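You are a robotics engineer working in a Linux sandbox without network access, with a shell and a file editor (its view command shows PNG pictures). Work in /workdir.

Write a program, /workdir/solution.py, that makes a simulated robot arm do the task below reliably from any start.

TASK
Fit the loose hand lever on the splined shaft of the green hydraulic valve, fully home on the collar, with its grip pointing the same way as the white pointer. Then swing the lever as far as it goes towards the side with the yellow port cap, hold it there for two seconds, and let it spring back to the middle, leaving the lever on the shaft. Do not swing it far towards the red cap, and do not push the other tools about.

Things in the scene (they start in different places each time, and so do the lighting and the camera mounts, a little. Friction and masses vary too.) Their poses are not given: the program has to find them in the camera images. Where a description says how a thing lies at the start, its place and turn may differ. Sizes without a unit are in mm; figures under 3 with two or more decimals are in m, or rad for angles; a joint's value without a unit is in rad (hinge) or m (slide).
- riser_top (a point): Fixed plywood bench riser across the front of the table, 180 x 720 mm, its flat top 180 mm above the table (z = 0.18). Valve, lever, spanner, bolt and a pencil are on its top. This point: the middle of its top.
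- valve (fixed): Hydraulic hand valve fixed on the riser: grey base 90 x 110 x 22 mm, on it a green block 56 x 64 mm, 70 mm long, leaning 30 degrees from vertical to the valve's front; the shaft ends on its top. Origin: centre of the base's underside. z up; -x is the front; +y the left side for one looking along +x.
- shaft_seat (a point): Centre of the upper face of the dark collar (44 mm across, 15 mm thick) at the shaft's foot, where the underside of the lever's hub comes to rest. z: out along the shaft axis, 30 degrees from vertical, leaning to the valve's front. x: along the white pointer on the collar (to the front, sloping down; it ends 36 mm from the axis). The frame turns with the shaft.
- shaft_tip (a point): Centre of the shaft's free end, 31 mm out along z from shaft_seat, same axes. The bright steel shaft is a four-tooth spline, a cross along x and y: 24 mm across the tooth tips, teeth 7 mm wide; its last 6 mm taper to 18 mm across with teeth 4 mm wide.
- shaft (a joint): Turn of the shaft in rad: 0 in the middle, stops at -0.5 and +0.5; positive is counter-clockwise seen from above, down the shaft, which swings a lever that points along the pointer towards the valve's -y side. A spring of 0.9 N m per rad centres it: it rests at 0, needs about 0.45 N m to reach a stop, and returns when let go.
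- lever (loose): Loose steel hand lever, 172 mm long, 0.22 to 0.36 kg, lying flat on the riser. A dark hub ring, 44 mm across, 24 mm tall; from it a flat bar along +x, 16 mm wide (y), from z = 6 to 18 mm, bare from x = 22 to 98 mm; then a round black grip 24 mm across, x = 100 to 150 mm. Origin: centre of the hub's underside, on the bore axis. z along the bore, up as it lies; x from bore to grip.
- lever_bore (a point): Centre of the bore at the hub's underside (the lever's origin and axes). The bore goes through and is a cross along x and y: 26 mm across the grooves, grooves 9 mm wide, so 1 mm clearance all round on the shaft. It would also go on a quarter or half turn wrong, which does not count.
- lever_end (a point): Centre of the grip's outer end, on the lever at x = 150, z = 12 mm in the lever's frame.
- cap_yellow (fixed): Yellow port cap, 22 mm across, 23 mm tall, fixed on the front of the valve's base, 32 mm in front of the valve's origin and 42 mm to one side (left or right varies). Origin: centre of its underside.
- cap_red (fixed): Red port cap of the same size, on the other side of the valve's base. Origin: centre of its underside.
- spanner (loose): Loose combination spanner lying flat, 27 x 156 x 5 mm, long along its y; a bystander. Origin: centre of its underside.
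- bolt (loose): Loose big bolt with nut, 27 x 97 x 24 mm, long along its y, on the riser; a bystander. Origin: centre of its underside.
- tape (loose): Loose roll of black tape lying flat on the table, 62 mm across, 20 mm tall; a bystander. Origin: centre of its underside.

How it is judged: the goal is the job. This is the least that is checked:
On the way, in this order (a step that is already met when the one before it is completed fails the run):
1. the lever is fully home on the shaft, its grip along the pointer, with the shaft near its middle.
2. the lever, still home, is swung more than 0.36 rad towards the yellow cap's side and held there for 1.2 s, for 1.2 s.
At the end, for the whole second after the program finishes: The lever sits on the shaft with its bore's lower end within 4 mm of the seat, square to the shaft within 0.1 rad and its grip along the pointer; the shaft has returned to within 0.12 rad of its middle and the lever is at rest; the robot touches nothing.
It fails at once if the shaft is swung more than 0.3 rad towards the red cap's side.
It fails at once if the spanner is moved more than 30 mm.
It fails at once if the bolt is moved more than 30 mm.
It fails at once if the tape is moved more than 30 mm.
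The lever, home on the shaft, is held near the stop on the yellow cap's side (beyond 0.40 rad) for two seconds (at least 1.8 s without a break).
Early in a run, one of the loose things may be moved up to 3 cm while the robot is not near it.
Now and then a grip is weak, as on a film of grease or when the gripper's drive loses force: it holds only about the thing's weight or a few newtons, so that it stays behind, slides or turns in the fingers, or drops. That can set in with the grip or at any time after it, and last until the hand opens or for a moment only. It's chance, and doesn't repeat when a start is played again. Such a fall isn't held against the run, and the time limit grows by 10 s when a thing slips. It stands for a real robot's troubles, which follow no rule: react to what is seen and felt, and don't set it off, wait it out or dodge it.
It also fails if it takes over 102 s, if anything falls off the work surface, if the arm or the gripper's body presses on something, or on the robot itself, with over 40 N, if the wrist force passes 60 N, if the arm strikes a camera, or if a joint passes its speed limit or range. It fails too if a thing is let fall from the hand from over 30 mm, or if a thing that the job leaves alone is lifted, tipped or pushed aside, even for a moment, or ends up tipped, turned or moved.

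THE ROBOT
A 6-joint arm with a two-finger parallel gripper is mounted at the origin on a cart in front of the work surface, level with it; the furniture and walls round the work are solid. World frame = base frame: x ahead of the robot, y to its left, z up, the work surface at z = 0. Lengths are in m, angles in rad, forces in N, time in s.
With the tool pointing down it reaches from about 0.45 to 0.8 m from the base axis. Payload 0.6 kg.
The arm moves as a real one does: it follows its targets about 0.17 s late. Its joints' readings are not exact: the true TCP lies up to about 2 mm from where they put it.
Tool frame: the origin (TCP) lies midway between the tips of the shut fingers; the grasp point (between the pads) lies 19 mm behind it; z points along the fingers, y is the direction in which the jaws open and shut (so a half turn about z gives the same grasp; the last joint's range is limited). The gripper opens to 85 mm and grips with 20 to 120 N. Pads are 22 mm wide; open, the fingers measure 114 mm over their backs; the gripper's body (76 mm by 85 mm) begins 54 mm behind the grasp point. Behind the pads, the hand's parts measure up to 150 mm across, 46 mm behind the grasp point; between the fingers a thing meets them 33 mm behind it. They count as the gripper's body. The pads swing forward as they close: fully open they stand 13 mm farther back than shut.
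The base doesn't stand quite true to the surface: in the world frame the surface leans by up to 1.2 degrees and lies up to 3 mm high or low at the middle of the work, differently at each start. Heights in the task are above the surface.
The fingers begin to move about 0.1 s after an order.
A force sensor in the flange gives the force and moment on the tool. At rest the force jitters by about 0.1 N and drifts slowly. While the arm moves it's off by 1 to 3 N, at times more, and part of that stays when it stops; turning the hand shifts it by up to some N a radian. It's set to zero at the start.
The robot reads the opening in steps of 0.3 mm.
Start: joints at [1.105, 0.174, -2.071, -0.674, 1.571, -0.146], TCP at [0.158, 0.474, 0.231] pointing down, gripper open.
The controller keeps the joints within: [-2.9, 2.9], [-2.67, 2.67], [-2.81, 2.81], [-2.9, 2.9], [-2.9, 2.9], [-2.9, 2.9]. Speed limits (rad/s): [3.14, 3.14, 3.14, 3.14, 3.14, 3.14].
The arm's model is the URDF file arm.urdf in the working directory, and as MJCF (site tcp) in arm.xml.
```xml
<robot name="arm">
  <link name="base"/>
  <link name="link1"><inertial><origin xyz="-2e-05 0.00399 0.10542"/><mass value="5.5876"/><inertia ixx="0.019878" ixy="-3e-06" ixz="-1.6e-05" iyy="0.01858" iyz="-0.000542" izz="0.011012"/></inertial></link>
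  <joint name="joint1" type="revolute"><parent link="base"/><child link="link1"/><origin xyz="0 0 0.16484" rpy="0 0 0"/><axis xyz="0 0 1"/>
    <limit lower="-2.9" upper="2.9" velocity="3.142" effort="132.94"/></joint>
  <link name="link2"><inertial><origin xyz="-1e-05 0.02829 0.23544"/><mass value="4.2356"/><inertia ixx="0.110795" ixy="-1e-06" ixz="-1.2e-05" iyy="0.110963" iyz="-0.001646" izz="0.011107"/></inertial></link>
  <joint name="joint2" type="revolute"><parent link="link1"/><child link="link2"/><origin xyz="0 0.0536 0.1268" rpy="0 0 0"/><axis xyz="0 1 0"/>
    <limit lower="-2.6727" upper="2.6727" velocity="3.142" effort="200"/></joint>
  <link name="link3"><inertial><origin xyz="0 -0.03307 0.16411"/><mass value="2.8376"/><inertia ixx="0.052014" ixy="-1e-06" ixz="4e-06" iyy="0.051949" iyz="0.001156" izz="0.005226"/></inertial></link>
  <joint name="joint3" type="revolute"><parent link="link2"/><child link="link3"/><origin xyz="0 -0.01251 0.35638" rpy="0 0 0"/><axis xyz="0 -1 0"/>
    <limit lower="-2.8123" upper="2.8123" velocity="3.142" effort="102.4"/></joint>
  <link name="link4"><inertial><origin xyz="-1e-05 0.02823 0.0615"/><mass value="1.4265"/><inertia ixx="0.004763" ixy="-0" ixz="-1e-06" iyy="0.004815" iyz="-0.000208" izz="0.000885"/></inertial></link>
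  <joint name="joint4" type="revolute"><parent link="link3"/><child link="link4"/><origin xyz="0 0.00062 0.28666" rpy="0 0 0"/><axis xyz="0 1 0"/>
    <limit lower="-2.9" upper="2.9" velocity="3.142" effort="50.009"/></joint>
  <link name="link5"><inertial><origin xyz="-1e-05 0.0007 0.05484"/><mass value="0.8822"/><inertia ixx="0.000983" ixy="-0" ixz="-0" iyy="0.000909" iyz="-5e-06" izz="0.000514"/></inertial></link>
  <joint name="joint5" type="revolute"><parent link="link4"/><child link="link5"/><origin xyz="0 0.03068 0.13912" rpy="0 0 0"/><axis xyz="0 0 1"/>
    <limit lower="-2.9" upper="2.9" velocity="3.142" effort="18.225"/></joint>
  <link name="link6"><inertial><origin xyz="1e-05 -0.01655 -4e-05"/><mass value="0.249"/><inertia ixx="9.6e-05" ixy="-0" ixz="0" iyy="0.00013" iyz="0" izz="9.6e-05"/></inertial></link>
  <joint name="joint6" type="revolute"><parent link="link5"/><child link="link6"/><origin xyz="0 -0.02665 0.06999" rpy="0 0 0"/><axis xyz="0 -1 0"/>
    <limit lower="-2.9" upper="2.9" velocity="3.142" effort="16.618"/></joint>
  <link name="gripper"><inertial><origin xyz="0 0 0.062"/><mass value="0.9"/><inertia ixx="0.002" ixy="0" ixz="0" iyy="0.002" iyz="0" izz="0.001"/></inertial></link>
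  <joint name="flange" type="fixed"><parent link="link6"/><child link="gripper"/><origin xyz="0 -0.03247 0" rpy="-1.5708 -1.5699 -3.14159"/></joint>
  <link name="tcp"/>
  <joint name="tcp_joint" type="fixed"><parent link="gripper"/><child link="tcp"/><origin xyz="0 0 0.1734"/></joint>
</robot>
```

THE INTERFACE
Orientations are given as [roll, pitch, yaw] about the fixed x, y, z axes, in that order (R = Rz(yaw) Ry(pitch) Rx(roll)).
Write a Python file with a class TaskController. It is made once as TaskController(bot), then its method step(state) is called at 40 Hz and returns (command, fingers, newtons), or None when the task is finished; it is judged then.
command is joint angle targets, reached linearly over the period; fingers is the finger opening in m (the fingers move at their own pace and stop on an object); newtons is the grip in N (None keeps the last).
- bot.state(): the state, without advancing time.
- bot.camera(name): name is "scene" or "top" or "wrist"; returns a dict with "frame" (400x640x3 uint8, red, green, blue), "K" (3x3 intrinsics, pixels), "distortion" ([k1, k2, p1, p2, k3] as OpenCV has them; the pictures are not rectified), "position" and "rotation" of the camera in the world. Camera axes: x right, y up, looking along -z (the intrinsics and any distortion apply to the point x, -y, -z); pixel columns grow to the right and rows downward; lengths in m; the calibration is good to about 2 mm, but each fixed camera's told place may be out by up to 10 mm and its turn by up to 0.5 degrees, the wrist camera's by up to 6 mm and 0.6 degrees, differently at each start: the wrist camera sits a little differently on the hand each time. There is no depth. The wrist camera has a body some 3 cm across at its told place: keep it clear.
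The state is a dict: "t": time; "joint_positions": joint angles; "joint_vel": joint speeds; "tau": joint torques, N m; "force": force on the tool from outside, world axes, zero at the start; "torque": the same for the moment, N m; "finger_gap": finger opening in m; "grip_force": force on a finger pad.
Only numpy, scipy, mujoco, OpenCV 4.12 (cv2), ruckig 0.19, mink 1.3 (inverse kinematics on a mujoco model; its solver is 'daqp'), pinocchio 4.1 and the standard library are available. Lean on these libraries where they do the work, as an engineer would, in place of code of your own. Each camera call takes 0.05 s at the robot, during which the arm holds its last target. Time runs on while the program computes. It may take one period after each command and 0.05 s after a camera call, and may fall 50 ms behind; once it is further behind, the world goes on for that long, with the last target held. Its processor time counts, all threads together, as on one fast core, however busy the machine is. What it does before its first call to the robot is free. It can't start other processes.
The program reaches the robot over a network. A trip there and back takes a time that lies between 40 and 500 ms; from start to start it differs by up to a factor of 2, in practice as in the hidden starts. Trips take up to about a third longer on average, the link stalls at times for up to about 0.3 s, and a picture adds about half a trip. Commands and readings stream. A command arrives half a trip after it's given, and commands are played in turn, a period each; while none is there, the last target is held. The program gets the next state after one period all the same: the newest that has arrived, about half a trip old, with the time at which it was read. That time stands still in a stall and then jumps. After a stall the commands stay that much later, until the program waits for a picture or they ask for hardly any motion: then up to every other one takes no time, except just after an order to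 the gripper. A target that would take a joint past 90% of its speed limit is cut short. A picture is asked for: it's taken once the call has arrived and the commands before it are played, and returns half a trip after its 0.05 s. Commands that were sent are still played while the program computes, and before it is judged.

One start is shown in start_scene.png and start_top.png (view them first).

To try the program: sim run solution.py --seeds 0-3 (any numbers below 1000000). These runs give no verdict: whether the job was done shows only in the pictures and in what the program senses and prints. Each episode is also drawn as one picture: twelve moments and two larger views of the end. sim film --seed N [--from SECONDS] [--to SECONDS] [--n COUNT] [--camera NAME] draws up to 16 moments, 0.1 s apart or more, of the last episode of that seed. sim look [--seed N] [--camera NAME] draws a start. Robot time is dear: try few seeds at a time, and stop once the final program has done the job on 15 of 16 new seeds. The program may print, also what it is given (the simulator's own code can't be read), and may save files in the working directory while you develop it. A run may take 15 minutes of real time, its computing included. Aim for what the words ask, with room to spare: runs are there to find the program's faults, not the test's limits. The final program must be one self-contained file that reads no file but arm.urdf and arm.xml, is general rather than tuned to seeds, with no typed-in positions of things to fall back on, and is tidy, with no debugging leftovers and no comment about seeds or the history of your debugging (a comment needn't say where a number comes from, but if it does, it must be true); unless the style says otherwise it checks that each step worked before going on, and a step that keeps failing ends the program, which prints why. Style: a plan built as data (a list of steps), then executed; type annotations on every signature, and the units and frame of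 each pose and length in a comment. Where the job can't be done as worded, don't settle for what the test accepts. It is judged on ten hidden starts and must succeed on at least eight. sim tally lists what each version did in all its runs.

View /workdir/start_scene.png

View /workdir/start_top.png

```bash
cd /workdir; ls -la; cat arm.xml; sim --help; nproc
```

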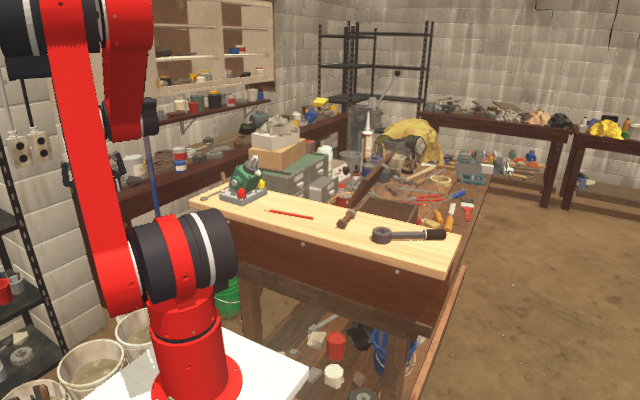

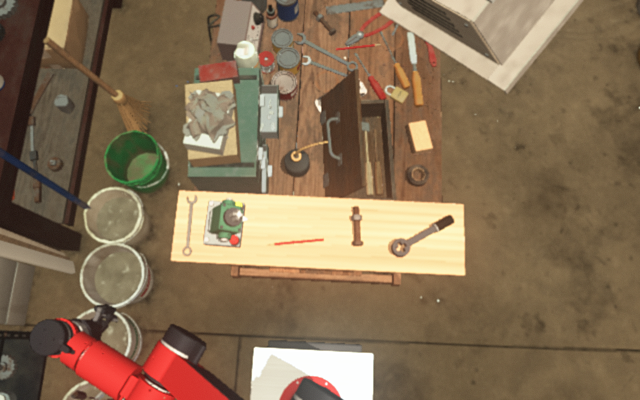

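```text
total 756
drwxr-xr-x  3 agent agent   4096 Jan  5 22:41 .
drwxr-xr-x 23 root  root    4096 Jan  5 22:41 ..
-rw-r--r--  1 agent agent   3061 Jan  1  1970 arm.urdf
-rw-r--r--  1 agent agent   2100 Jan  1  1970 arm.xml
drwxr-xr-x  2 agent agent   4096 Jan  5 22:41 pics
-rw-r--r--  1 agent agent 384307 Jan  1  1970 start_scene.png
-rw-r--r--  1 agent agent 367836 Jan  1  1970 start_top.png
<mujoco model="arm">
  <compiler angle="radian" eulerseq="XYZ"/>
  <worldbody>
    <body name="link1" pos="0 0 0.16484" euler="0 0 0">
      <joint name="joint1" axis="0 0 1" range="-2.9 2.9" armature="1.93"/>
      <inertial pos="-2e-05 0.00399 0.10542" mass="5.5876" fullinertia="0.019878 0.01858 0.011012 -3e-06 -1.6e-05 -0.000542"/>
      <body name="link2" pos="0 0.0536 0.1268" euler="0 0 0">
        <joint name="joint2" axis="0 1 0" range="-2.6727 2.6727" armature="3.21"/>
        <inertial pos="-1e-05 0.02829 0.23544" mass="4.2356" fullinertia="0.110795 0.110963 0.011107 -1e-06 -1.2e-05 -0.001646"/>
        <body name="link3" pos="0 -0.01251 0.35638" euler="0 0 0">
          <joint name="joint3" axis="0 -1 0" range="-2.8123 2.8123" armature="1.12"/>
          <inertial pos="0 -0.03307 0.16411" mass="2.8376" fullinertia="0.052014 0.051949 0.005226 -1e-06 4e-06 0.001156"/>
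          <body name="link4" pos="0 0.00062 0.28666" euler="0 0 0">
            <joint name="joint4" axis="0 1 0" range="-2.9 2.9" armature="0.336"/>
            <inertial pos="-1e-05 0.02823 0.0615" mass="1.4265" fullinertia="0.004763 0.004815 0.000885 -0 -1e-06 -0.000208"/>
            <body name="link5" pos="0 0.03068 0.13912" euler="0 0 0">
              <joint name="joint5" axis="0 0 1" range="-2.9 2.9" armature="0.106"/>
              <inertial pos="-1e-05 0.0007 0.05484" mass="0.8822" fullinertia="0.000983 0.000909 0.000514 -0 -0 -5e-06"/>
              <body name="link6" pos="0 -0.02665 0.06999" euler="0 0 0">
                <joint name="joint6" axis="0 -1 0" range="-2.9 2.9" armature="0.0956"/>
                <inertial pos="1e-05 -0.01655 -4e-05" mass="0.249" fullinertia="9.6e-05 0.00013 9.6e-05 -0 0 0"/>
                <body name="gripper" pos="0 -0.03247 0" euler="-1.5708 -1.5699 -3.14159">
                  <inertial pos="0 0 0.062" mass="0.9" diaginertia="0.002 0.002 0.001"/>
                  <site name="tcp" pos="0 0 0.1734"/>
                </body>
              </body>
            </body>
          </body>
        </body>
      </body>
    </body>
  </worldbody>
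</mujoco>usage: sim [-h] {run,look,film,tally} ...

positional arguments:
  {run,look,film,tally}

options:
  -h, --help            show this help message and exit
4
```

```bash
cd /workdir; for c in run look film tally; do sim $c --help; done; ls pics; sim tally; python3 -c "import matplotlib; print(matplotlib.__version__)"; python3 --version
```

```bash
cd /workdir; for s in 0 1 2 3 4 5 6 7 8 9 10 11; do sim look --seed $s --camera top; done; sim look --seed 0 --camera wrist; ls pics
```

```text
usage: sim run [-h] [--seeds SEEDS] [--film] program

positional arguments:
  program

options:
  -h, --help     show this help message and exit
  --seeds SEEDS
  --film
usage: sim look [-h] [--seed SEED] [--camera CAMERA]

options:
  -h, --help       show this help message and exit
  --seed SEED
  --camera CAMERA
usage: sim film [-h] [--seed SEED] [--from START] [--to STOP] [--n N]
                [--camera CAMERA]

options:
  -h, --help       show this help message and exit
  --seed SEED
  --from START
  --to STOP
  --n N
  --camera CAMERA
usage: sim tally [-h] [program]

positional arguments:
  program

options:
  -h, --help  show this help message and exit
no runs yet
Python 3.13.15
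Traceback (most recent call last):
  File "<string>", line 1, in <module>
    import matplotlib; print(matplotlib.__version__)
    ^^^^^^^^^^^^^^^^^
ModuleNotFoundError: No module named 'matplotlib'
```

```text
picture: /workdir/pics/look_1.png
picture: /workdir/pics/look_2.png
picture: /workdir/pics/look_3.png
picture: /workdir/pics/look_4.png
picture: /workdir/pics/look_5.png
picture: /workdir/pics/look_6.png
picture: /workdir/pics/look_7.png
picture: /workdir/pics/look_8.png
picture: /workdir/pics/look_9.png
picture: /workdir/pics/look_10.png
picture: /workdir/pics/look_11.png
picture: /workdir/pics/look_12.png
picture: /workdir/pics/look_13.png
look_1.png
look_10.png
look_11.png
look_12.png
look_13.png
look_2.png
look_3.png
look_4.png
look_5.png
look_6.png
look_7.png
look_8.png
look_9.png
```

```bash
cd /workdir; mkdir -p dev; python3 -c "
import cv2,numpy as np
ims=[cv2.imread(f'pics/look_{i}.png') for i in range(1,13)]
print(ims[0].shape)
ims=[cv2.resize(i[140:310,140:500],None,fx=1.8,fy=1.8,interpolation=cv2.INTER_CUBIC) for i in ims]
cv2.imwrite('dev/m.png',np.vstack([np.hstack(ims[i:i+3]) for i in range(0,12,3)]))"
```

View /workdir/dev/m.png

View /workdir/pics/look_13.png

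```text
(400, 640, 3)
```

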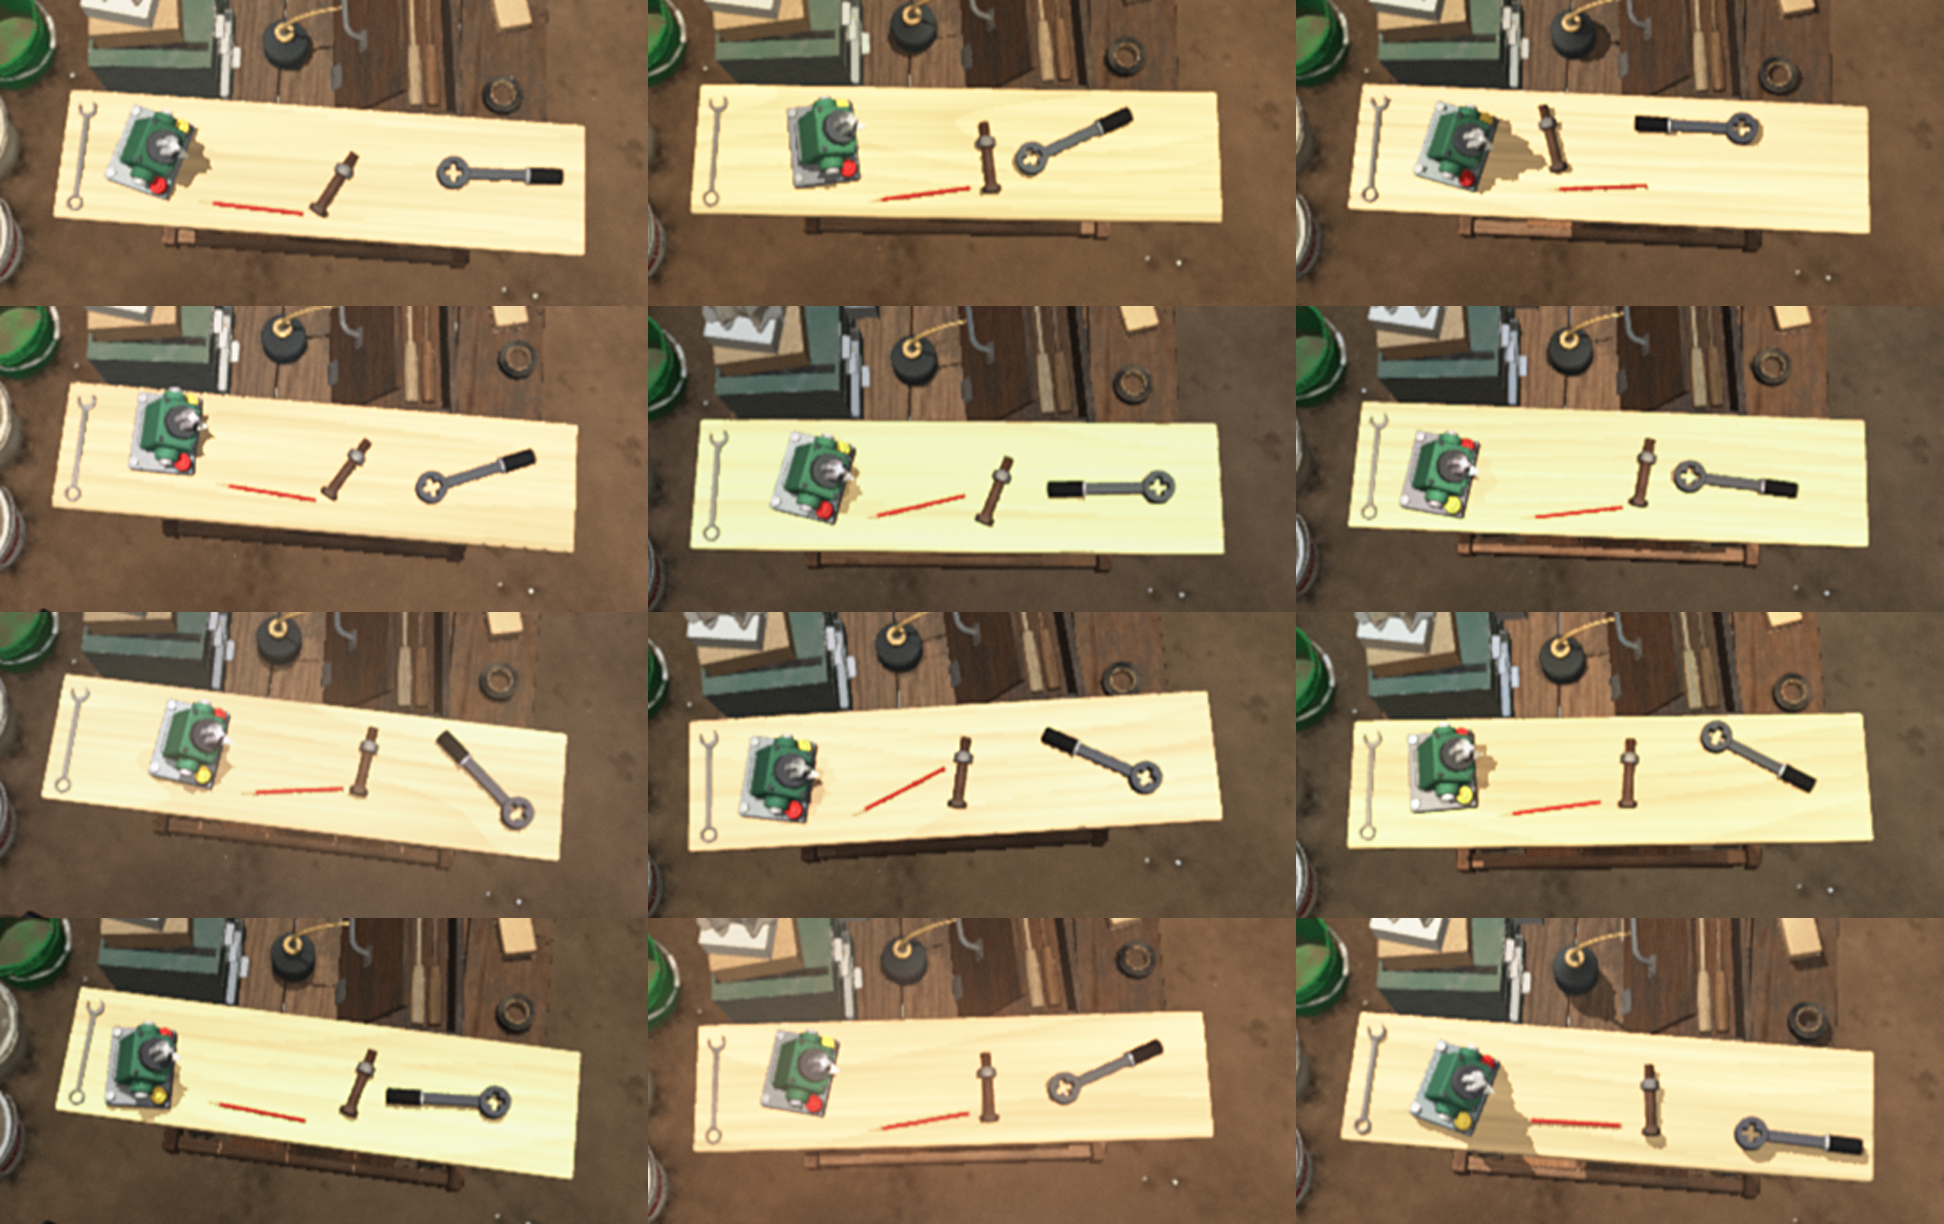

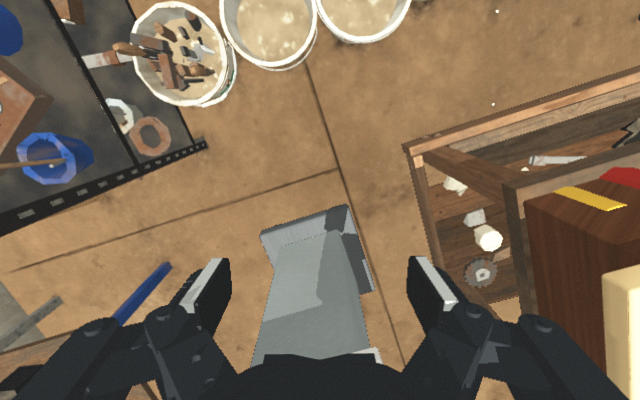

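```bash
cd /workdir; cat > dev/probe.py <<'E'
import numpy as np, pickle, mujoco, time
class TaskController:
    def __init__(s,bot):
        s.bot=bot; s.n=0
    def step(s,st):
        np.set_printoptions(precision=4,suppress=True)
        if s.n==0:
            print(st)
            d={}
            for c in ('top','scene','wrist'):
                d[c]=s.bot.camera(c); print(c,{k:v for k,v in d[c].items() if k!='frame'}, s.bot.state()['t'])
            m=mujoco.MjModel.from_xml_path('arm.xml');D=mujoco.MjData(m);D.qpos[:]=st['joint_positions'];mujoco.mj_kinematics(m,D)
            R=D.site_xmat[0].reshape(3,3);p=D.site_xpos[0]
            print(R,p,R.T@(np.array(d['wrist']['position'])-p),R.T@np.array(d['wrist']['rotation']))
            pickle.dump(d,open('dev/probe.pkl','wb'))
        s.n+=1
        print(st['t'])
        if s.n>5: return None
        return st['joint_positions'],0.085,None
E
sim run dev/probe.py --seeds 0
```

```text
seed 0: ran (2.81 s)
  peaks (forces smoothed over 0.04 s; joint_speed as a share of its limit): {'wrist_N': 0.65, 'joint_speed': 0.01}
  printed:
    {'t': 0.0, 'joint_positions': array([ 1.1047,  0.1796, -2.0799, -0.6685,  1.5708, -0.1462]), 'joint_vel': array([ 0.0017, -0.004 ,  0.0047, -0.0057, -0.0011, -0.0003]), 'tau': array([ -0.0622, -22.234 ,  15.786 ,  -4.8109,  -0.0137,   0.0204]), 'force': array([0., 0., 0.]), 'torque': array([-0.    , -0.0007,  0.0004]), 'grip_force': 0.0, 'finger_gap': 0.085544}
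    top {'K': array([[528.2565,   0.    , 316.4566],
           [  0.    , 528.2565, 198.0558],
           [  0.    ,   0.    ,   1.    ]]), 'distortion': array([-0.0364,  0.    ,  0.    ,  0.    ,  0.    ]), 'position': array([ 0.1955, -0.0261,  1.4661]), 'rotation': array([ 0.2585,  0.0102, -1.5052])} 0.2667
    scene {'K': array([[377.3182,   0.    , 319.243 ],
           [  0.    , 377.3182, 196.8702],
           [  0.    ,   0.    ,   1.    ]]), 'distortion': array([-0.0911,  0.    ,  0.    ,  0.    ,  0.    ]), 'position': array([-0.3265, -0.4564,  0.5822]), 'rotation': array([ 1.176 ,  0.0434, -1.1091])} 0.675
    wrist {'K': array([[297.3263,   0.    , 320.6989],
           [  0.    , 297.3263, 197.1463],
           [  0.    ,   0.    ,   1.    ]]), 'distortion': array([0.0081, 0.    , 0.    , 0.    , 0.    ]), 'position': array([0.1833, 0.5416, 0.3632]), 'rotation': array([-0.3141,  0.0038, -0.3202])} 1.1
    [[ 0.3152  0.949  -0.0091]
     [ 0.9488 -0.3153 -0.0181]
     [-0.02   -0.003  -0.9998]] [0.1552 0.4697 0.2234] [ 0.0743  0.0036 -0.1414] [-0.089  -0.2983  0.3229]
    0.0
    1.1083
    1.1333
    1.1917
    1.2167
    1.2167
seed 0 drawn, picture: /workdir/pics/film_1_0.png
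1 run
```

```bash
cd /workdir; cat > dev/a.py <<'E'
import pickle,numpy as np,cv2
from scipy.spatial.transform import Rotation as Ro
d=pickle.load(open('dev/probe.pkl','rb'))['top']
R=Ro.from_euler('xyz',d['rotation']).as_matrix()@np.diag([1,-1,-1])
def bp(u,v,z):
    n=cv2.undistortPoints(np.array([[[u,v]]],float),d['K'],d['distortion'])[0,0]
    r=R@[*n,1];return d['position']+r*(z-d['position'][2])/r[2]
for n,(u,v,z) in dict(a=(70,90,.18),b=(585,126,.18),c=(584,254,.18),d=(54,216,.18),shaft=(170,146,.3),hub=(452,172,.2),end=(563,176,.19),y=(182,125,.225),r=(158,185,.225)).items(): print(n,bp(u/1.8+140,v/1.8+140,z).round(3))
cv2.imwrite('dev/m.png',cv2.resize(pickle.load(open('dev/probe.pkl','rb'))['scene']['frame'][100:280,160:480,::-1],None,fx=4,fy=4,interpolation=cv2.INTER_CUBIC))
E
python3 dev/a.py; python3 -c "
import mink,inspect,mujoco;print(mujoco.__version__,inspect.signature(mink.solve_ik),inspect.signature(mink.FrameTask))"
```

View /workdir/dev/m.png

```text
a [0.533 0.36  0.18 ]
b [ 0.526 -0.364  0.18 ]
c [ 0.349 -0.362  0.18 ]
d [0.354 0.358 0.18 ]
shaft [0.437 0.188 0.3  ]
hub [ 0.446 -0.179  0.2  ]
end [ 0.452 -0.331  0.19 ]
y [0.482 0.188 0.225]
r [0.399 0.212 0.225]
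3.10.0 (configuration: mink.configuration.Configuration, tasks: Sequence[mink.tasks.task.BaseTask], dt: float, solver: str, damping: float = 1e-12, safety_break: bool = False, limits: Optional[Sequence[mink.limits.limit.Limit]] = None, constraints: Optional[Sequence[mink.tasks.task.Task]] = None, **kwargs) -> numpy.ndarray (frame_name: 'str | int', frame_type: 'str', position_cost: 'npt.ArrayLike', orientation_cost: 'npt.ArrayLike', gain: 'float' = 1.0, lm_damping: 'float' = 0.0)
```

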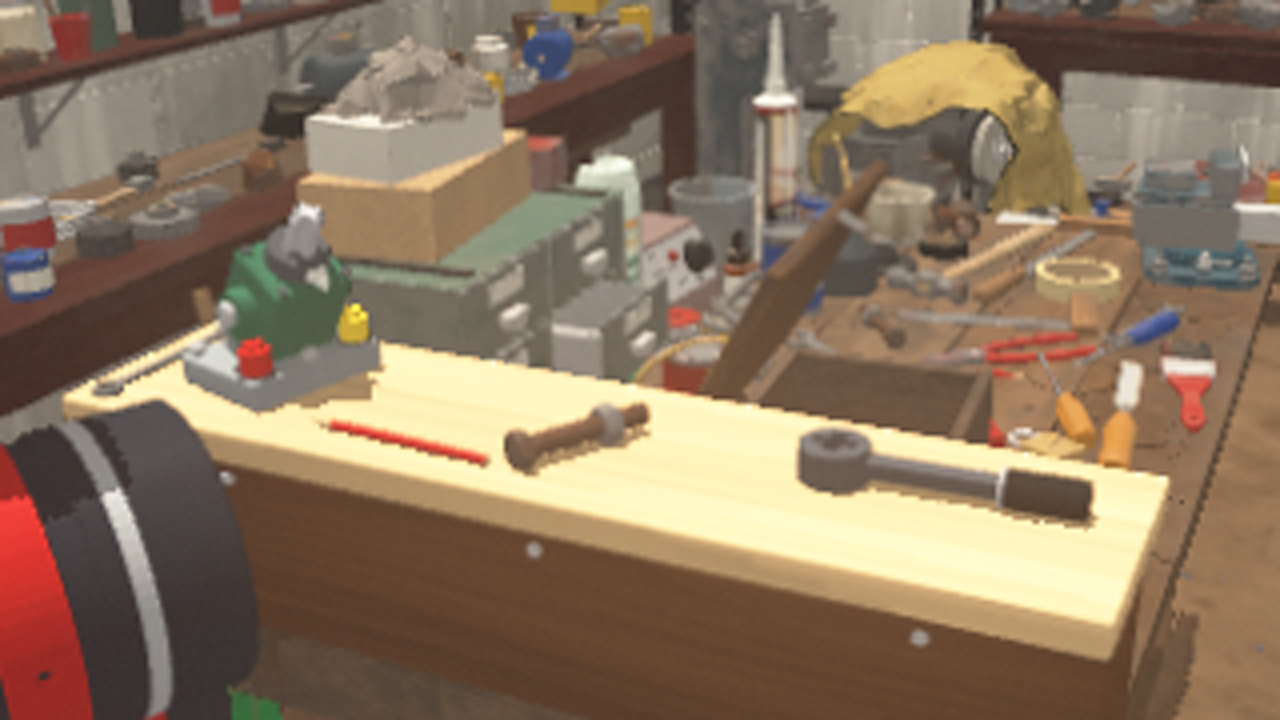

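```bash
cd /workdir; cat > dev/base.py <<'E'
from __future__ import annotations
from dataclasses import dataclass
import cv2, mink, mujoco, numpy as np, ruckig, pickle
from scipy.spatial.transform import Rotation
cv2.setNumThreads(1)
DT=0.025
def pose(p=(0,0,0),r=(0,0,0)):
    T=np.eye(4);T[:3,:3]=Rotation.from_rotvec(r).as_matrix();T[:3,3]=p;return T
inv=np.linalg.inv
def apply(T,P): return P@T[:3,:3].T+T[:3,3]
@dataclass
class View:
    image:np.ndarray;K:np.ndarray;dist:np.ndarray;camera:np.ndarray
    def project(s,P):
        T=inv(s.camera)
        return cv2.projectPoints(apply(T,P.reshape(-1,3)),np.zeros(3),np.zeros(3),s.K,s.dist)[0][:,0]
    def on_plane(s,uv,z):
        n=cv2.undistortPoints(np.array(uv,float).reshape(-1,1,2),s.K,s.dist)[:,0]
        r=np.c_[n,np.ones(len(n))]@s.camera[:3,:3].T
        return s.camera[:3,3]+r*((z-s.camera[2,3])/r[:,2:])
def mkview(d):
    T=np.eye(4);T[:3,:3]=Rotation.from_euler('xyz',d['rotation']).as_matrix()@np.diag([1,-1,-1]);T[:3,3]=d['position']
    return View(d['frame'],np.array(d['K']),np.array(d['distortion']),T)
class Arm:
    def __init__(s):
        s.m=mujoco.MjModel.from_xml_path('arm.xml');s.c=mink.Configuration(s.m);s.t=mink.FrameTask('tcp','site',1.,.3);s.l=[mink.ConfigurationLimit(s.m,min_distance_from_limits=.03)]
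    def fk(s,q):
        s.c.update(q);return s.c.get_transform_frame_to_world('tcp','site').as_matrix()
    def ik(s,T,q):
        s.c.update(q);s.t.set_target(mink.SE3.from_matrix(T))
        for i in range(20):
            s.c.integrate_inplace(mink.solve_ik(s.c,[s.t],1.,'daqp',1e-8,limits=s.l),1.)
            if np.linalg.norm(s.t.compute_error(s.c))<2e-5:break
        return s.c.q
def blob(m):
    n,l,st,c=cv2.connectedComponentsWithStats(m.astype(np.uint8));i=1+st[1:,4].argmax();return c[i],l==i
def down(p,yaw): return pose(p,(0,0,yaw))@pose(r=(np.pi,0,0))
E
cat dev/base.py > dev/collect.py; cat >> dev/collect.py <<'E'
class TaskController:
    def __init__(s,bot):
        s.arm=Arm();s.bot=bot;s.g=s.run();s.rec=[]
    def step(s,st):
        s.st=st;return next(s.g,None)
    def move(s,T,v=.3,w=1.2):
        A=s.arm.fk(s.q);d=T[:3,3]-A[:3,3];r=Rotation.from_matrix(A[:3,:3].T@T[:3,:3]).as_rotvec()
        n=int(max(.6,1.9*np.linalg.norm(d)/v,1.9*np.linalg.norm(r)/w)/DT)
        for i in range(1,n+1):
            u=i/n;u=u**3*(10-15*u+6*u*u);B=A@pose(r=r*u);B[:3,3]=A[:3,3]+d*u;s.q=s.arm.ik(B,s.q);yield s.q,.085,None
    def look(s,name):
        t=s.st['t']
        for i in range(36): yield s.q,.085,None
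        d=s.bot.camera('wrist');st=s.bot.state();T=s.arm.fk(st['joint_positions']);v=mkview(d)
        print(name,st['t'],s.q.round(2),((st['joint_positions']-s.q)*1e3).round(2),((inv(T)@v.camera)[:3,3]*1e3).round(2),st['force'].round(1),st['torque'].round(2))
        s.rec.append((name,d,st,s.q));return v
    def run(s):
        s.q=np.array(s.st['joint_positions'])
        d=s.bot.camera('top');s.rec.append(('top',d,s.st,s.q));v=mkview(d)
        h=cv2.cvtColor(v.image,cv2.COLOR_RGB2HSV)
        _,w=blob(cv2.morphologyEx(cv2.inRange(h,(12,30,200),(45,150,255)),cv2.MORPH_OPEN,np.ones((3,3))))
        hull=np.zeros(w.shape,np.uint8);cv2.fillConvexPoly(hull,cv2.convexHull(cv2.findNonZero(w.astype(np.uint8))),255)
        c,_=blob(cv2.inRange(h,(50,80,30),(90,255,255))&hull);P=v.on_plane(c,.24)[0]
        dark=(h[...,2]<150)&(cv2.erode(hull,np.ones((3,3)))>0);dark[:,:int(c[0])+50]=0
        _,m=blob(dark);yy,xx=np.nonzero(m);Q=v.on_plane(np.c_[xx,yy],.195);C=Q.mean(0);a=np.linalg.svd(Q-C,full_matrices=False)[2][0]
        t=(Q-C)@a
        if h[yy,xx,2][t>.04].mean()>h[yy,xx,2][t<-.04].mean():a=-a;t=-t
        L=pose(C+a*(t.min()+.022),(0,0,np.arctan2(a[1],a[0])));L[2,3]=.18
        print(P,L)
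        yield from s.move(down([P[0],P[1]-.09,.38],np.pi/2)@pose((.12,-.2,0)),.5)
        yield from s.move(down([P[0],P[1]-.09,.37],np.pi/2),.5)
        v=yield from s.look('over')
        h=cv2.cvtColor(v.image,cv2.COLOR_RGB2HSV)
        near=np.zeros(w.shape,np.uint8);cv2.circle(near,tuple(v.project(P)[0].astype(int)),90,255,-1)
        op=lambda m:cv2.morphologyEx(m&near,cv2.MORPH_OPEN,np.ones((9,9)))
        try:
            Y=v.on_plane(blob(op(cv2.inRange(h,(20,160,60),(38,255,255))))[0],.218)[0]
            R=v.on_plane(blob(op(cv2.inRange(h,(0,150,50),(7,255,255))|cv2.inRange(h,(172,150,50),(180,255,255))))[0],.218)[0]
            y=(Y-R)/np.linalg.norm(Y-R);x=np.array([y[1],-y[0],0]);x*=np.sign(x[1]);print(Y,R,np.linalg.norm(Y-R))
            V=pose((Y+R)/2+.032*x,(0,0,np.arctan2(x[1],x[0])));V[2,3]=.18
            S=V@pose((-.025,0,.095))@pose(r=(0,0,np.pi))@pose(r=(0,np.pi/6,0))
            G=pose((.06,0,.003),(0,np.pi,0))
            s.rec.append(('est',V,L,None))
            for n,T in [('ax70',S@pose((0,0,.07))@G),('ax35',S@pose((0,0,.035))@G),('turn+',S@pose((0,0,.05),(0,0,.8))@G),('turn-',S@pose((0,0,.05),(0,0,-.8))@G),('up',down([P[0],0,.37],0)),('lev110',L@pose((0.03,0,.11))@G),('lev50',L@pose((0,0,.05))@G)]:
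                yield from s.move(T,.5,2);yield from s.look(n)
        finally:
            pickle.dump(s.rec,open('dev/rec_%d.pkl'%(d['K'][0,0]*100),'wb'))
E
sim run dev/collect.py --seeds 0,2,7 || true; ls dev
```

```text
seed 0: stopped at 3.66 s: the program stopped with an error, or used up its computing time (3.66 s)
  peaks (forces smoothed over 0.04 s; joint_speed as a share of its limit): {'wrist_N': 1.72, 'joint_speed': 0.44}
  printed:
    Traceback (most recent call last):
      File "/workdir/dev/collect.py", line 42, in step
        s.st=st;return next(s.g,None)
                       ~~~~^^^^^^^^^^
      File "/workdir/dev/collect.py", line 74, in run
        Y=v.on_plane(blob(op(cv2.inRange(h,(20,160,60),(38,255,255))))[0],.218)[0]
                     ~~~~^^^^^^^^^^^^^^^^^^^^^^^^^^^^^^^^^^^^^^^^^^^^^
      File "/workdir/dev/collect.py", line 36, in blob
        n,l,st,c=cv2.connectedComponentsWithStats(m.astype(np.uint8));i=1+st[1:,4].argmax();return c[i],l==i
                                                                          ~~~~~~~~~~~~~~~^^
    ValueError: attempt to get argmax of an empty sequence
    [0.44639383 0.22896438 0.24      ] [[ 0.02887338  0.99958308  0.          0.44608679]
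     [-0.99958308  0.02887338 -0.         -0.18151552]
     [-0.          0.          1.          0.18      ]
     [ 0.          0.          0.          1.        ]]
    over 3.5417 [ 0.15 -0.09 -1.81 -0.15  1.57 -1.43] [ 0.02 -0.04 -0.03  0.04  0.   -0.  ] [  74.44    3.53 -141.57] [-2.2  0.1 -0.4] [-0.01  0.09 -0.  ]
seed 2: ran (22.07 s)
  peaks (forces smoothed over 0.04 s; joint_speed as a share of its limit): {'wrist_N': 10.48, 'joint_speed': 0.61}
  printed:
    [0.4422154  0.21022284 0.24      ] [[ 0.00893124 -0.99996012  0.          0.4868382 ]
     [ 0.99996012  0.00893124  0.         -0.18369816]
     [ 0.          0.          1.          0.18      ]
     [ 0.          0.          0.          1.        ]]
    over 3.8583 [ 0.11 -0.11 -1.83 -0.15  1.57 -1.46] [ 0.   -0.01 -0.02  0.02  0.02 -0.  ] [  74.44    3.5  -141.57] [ 0.3 -0.3  0. ] [-0.03  0.01 -0.  ]
    [0.47062845 0.1626433  0.218     ] [0.38554454 0.18290393 0.218     ] 0.08746293734718227
    ax70 5.975 [-0.24 -0.26 -2.28 -0.45  2.09 -1.58] [ 0.01  0.    0.03 -0.01 -0.01  0.  ] [  74.46    3.55 -141.58] [-0.  -0.4  0.2] [-0.41  0.1  -0.01]
    ax35 8.0083 [-0.2  -0.17 -2.37 -0.65  2.09 -1.53] [-0.01 -0.01  0.02 -0.01  0.03  0.  ] [  74.42    3.55 -141.6 ] [-0.3 -0.3 -0.2] [-0.4   0.1  -0.01]
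    turn+ 10.275 [-0.18 -0.08 -2.21 -0.59  2.09 -2.31] [-0.    0.09 -0.01 -0.02 -0.    0.  ] [  74.41    3.54 -141.56] [-0.3  0.7 -0.4] [-0.41  0.09  0.  ]
    turn- 13.275 [-0.17 -0.36 -2.41 -0.52  2.09 -0.69] [-0.01  0.06  0.01 -0.   -0.09  0.  ] [  74.42    3.54 -141.58] [-0.4 -1.1 -0.4] [-0.39  0.11 -0.01]
    up 15.425 [-0.16 -0.16 -1.87 -0.14  1.57 -0.17] [ 0.05 -0.03 -0.06 -0.01  0.03  0.01] [  74.38    3.54 -141.55] [-1.7 -0.5 -0.6] [-0.02  0.   -0.03]
    lev110 18.475 [-0.34  0.06 -1.95 -0.44  1.57  1.24] [ 0.    0.01  0.01  0.01 -0.16  0.02] [  74.4     3.54 -141.58] [-2.9  1.1 -0.4] [-0.02 -0.   -0.  ]
    lev50 20.6083 [-0.39  0.18 -2.06 -0.67  1.57  1.19] [ 0.02 -0.02  0.03 -0.04  0.01  0.01] [  74.39    3.53 -141.65] [-2.6  0.8 -0.4] [-0.02 -0.02 -0.01]
seed 7: ran (20.6 s)
  peaks (forces smoothed over 0.04 s; joint_speed as a share of its limit): {'wrist_N': 1.68, 'joint_speed': 0.6}
  printed:
    [0.42943622 0.22708305 0.24      ] [[ 0.46183802 -0.88696429  0.          0.40647334]
     [ 0.88696429  0.46183802  0.         -0.25827358]
     [ 0.          0.          1.          0.18      ]
     [ 0.          0.          0.          1.        ]]
    over 3.4 [ 0.15 -0.13 -1.85 -0.15  1.57 -1.42] [ 0.07 -0.07 -0.06  0.05  0.04 -0.  ] [  74.46    3.5  -141.6 ] [-0.4  0.6  0.2] [ 0.01  0.01 -0.  ]
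    [0.46621187 0.18791234 0.218     ] [0.37865439 0.20262999 0.218     ] 0.08878581334656792
    ax70 5.2917 [-0.19 -0.24 -2.26 -0.44  2.09 -1.59] [ 0.04  0.    0.06 -0.01 -0.04 -0.01] [  74.46    3.56 -141.59] [-0.3 -0.6  1.2] [-0.38  0.08 -0.  ]
    ax35 7.1167 [-0.14 -0.16 -2.35 -0.64  2.09 -1.54] [ 0.   -0.01  0.02 -0.    0.17 -0.  ] [  74.41    3.56 -141.6 ] [-0.1 -1.   1.2] [-0.38  0.08  0.01]
    turn+ 9.125 [-0.12 -0.06 -2.19 -0.58  2.09 -2.32] [ 0.    0.1  -0.03 -0.02 -0.    0.01] [  74.4     3.55 -141.57] [-1.9 -0.3  0.5] [-0.39  0.11  0.03]
    turn- 12.1167 [-0.11 -0.34 -2.39 -0.51  2.09 -0.71] [ 0.    0.06  0.   -0.01 -0.05  0.  ] [  74.41    3.56 -141.58] [ 0.8 -2.5 -0. ] [-0.44  0.06 -0.03]
    up 14.1 [-0.17 -0.2  -1.9  -0.14  1.57 -0.17] [ 0.01 -0.03 -0.06  0.    0.04  0.01] [  74.39    3.55 -141.56] [-0.2 -2.3 -0.3] [-0.05  0.01 -0.02]
    lev110 17.35 [-0.53  0.02 -1.99 -0.44  1.57  1.52] [ 0.   -0.06 -0.03  0.   -0.19  0.01] [  74.4     3.56 -141.58] [-3.8 -1.4 -0.1] [-0.04  0.09 -0.05]
    lev50 19.2 [-0.59  0.12 -2.13 -0.68  1.57  1.46] [ 0.01 -0.02  0.04 -0.01  0.04  0.01] [  74.4     3.55 -141.61] [-3.5 -1.6  0.1] [-0.05  0.1  -0.06]
seed 0 drawn, picture: /workdir/pics/film_4_0.png
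seed 2 drawn, picture: /workdir/pics/film_4_2.png
seed 7 drawn, picture: /workdir/pics/film_4_7.png
3 run
a.py
base.py
collect.py
m.png
probe.pkl
probe.py
rec_52825.pkl
```

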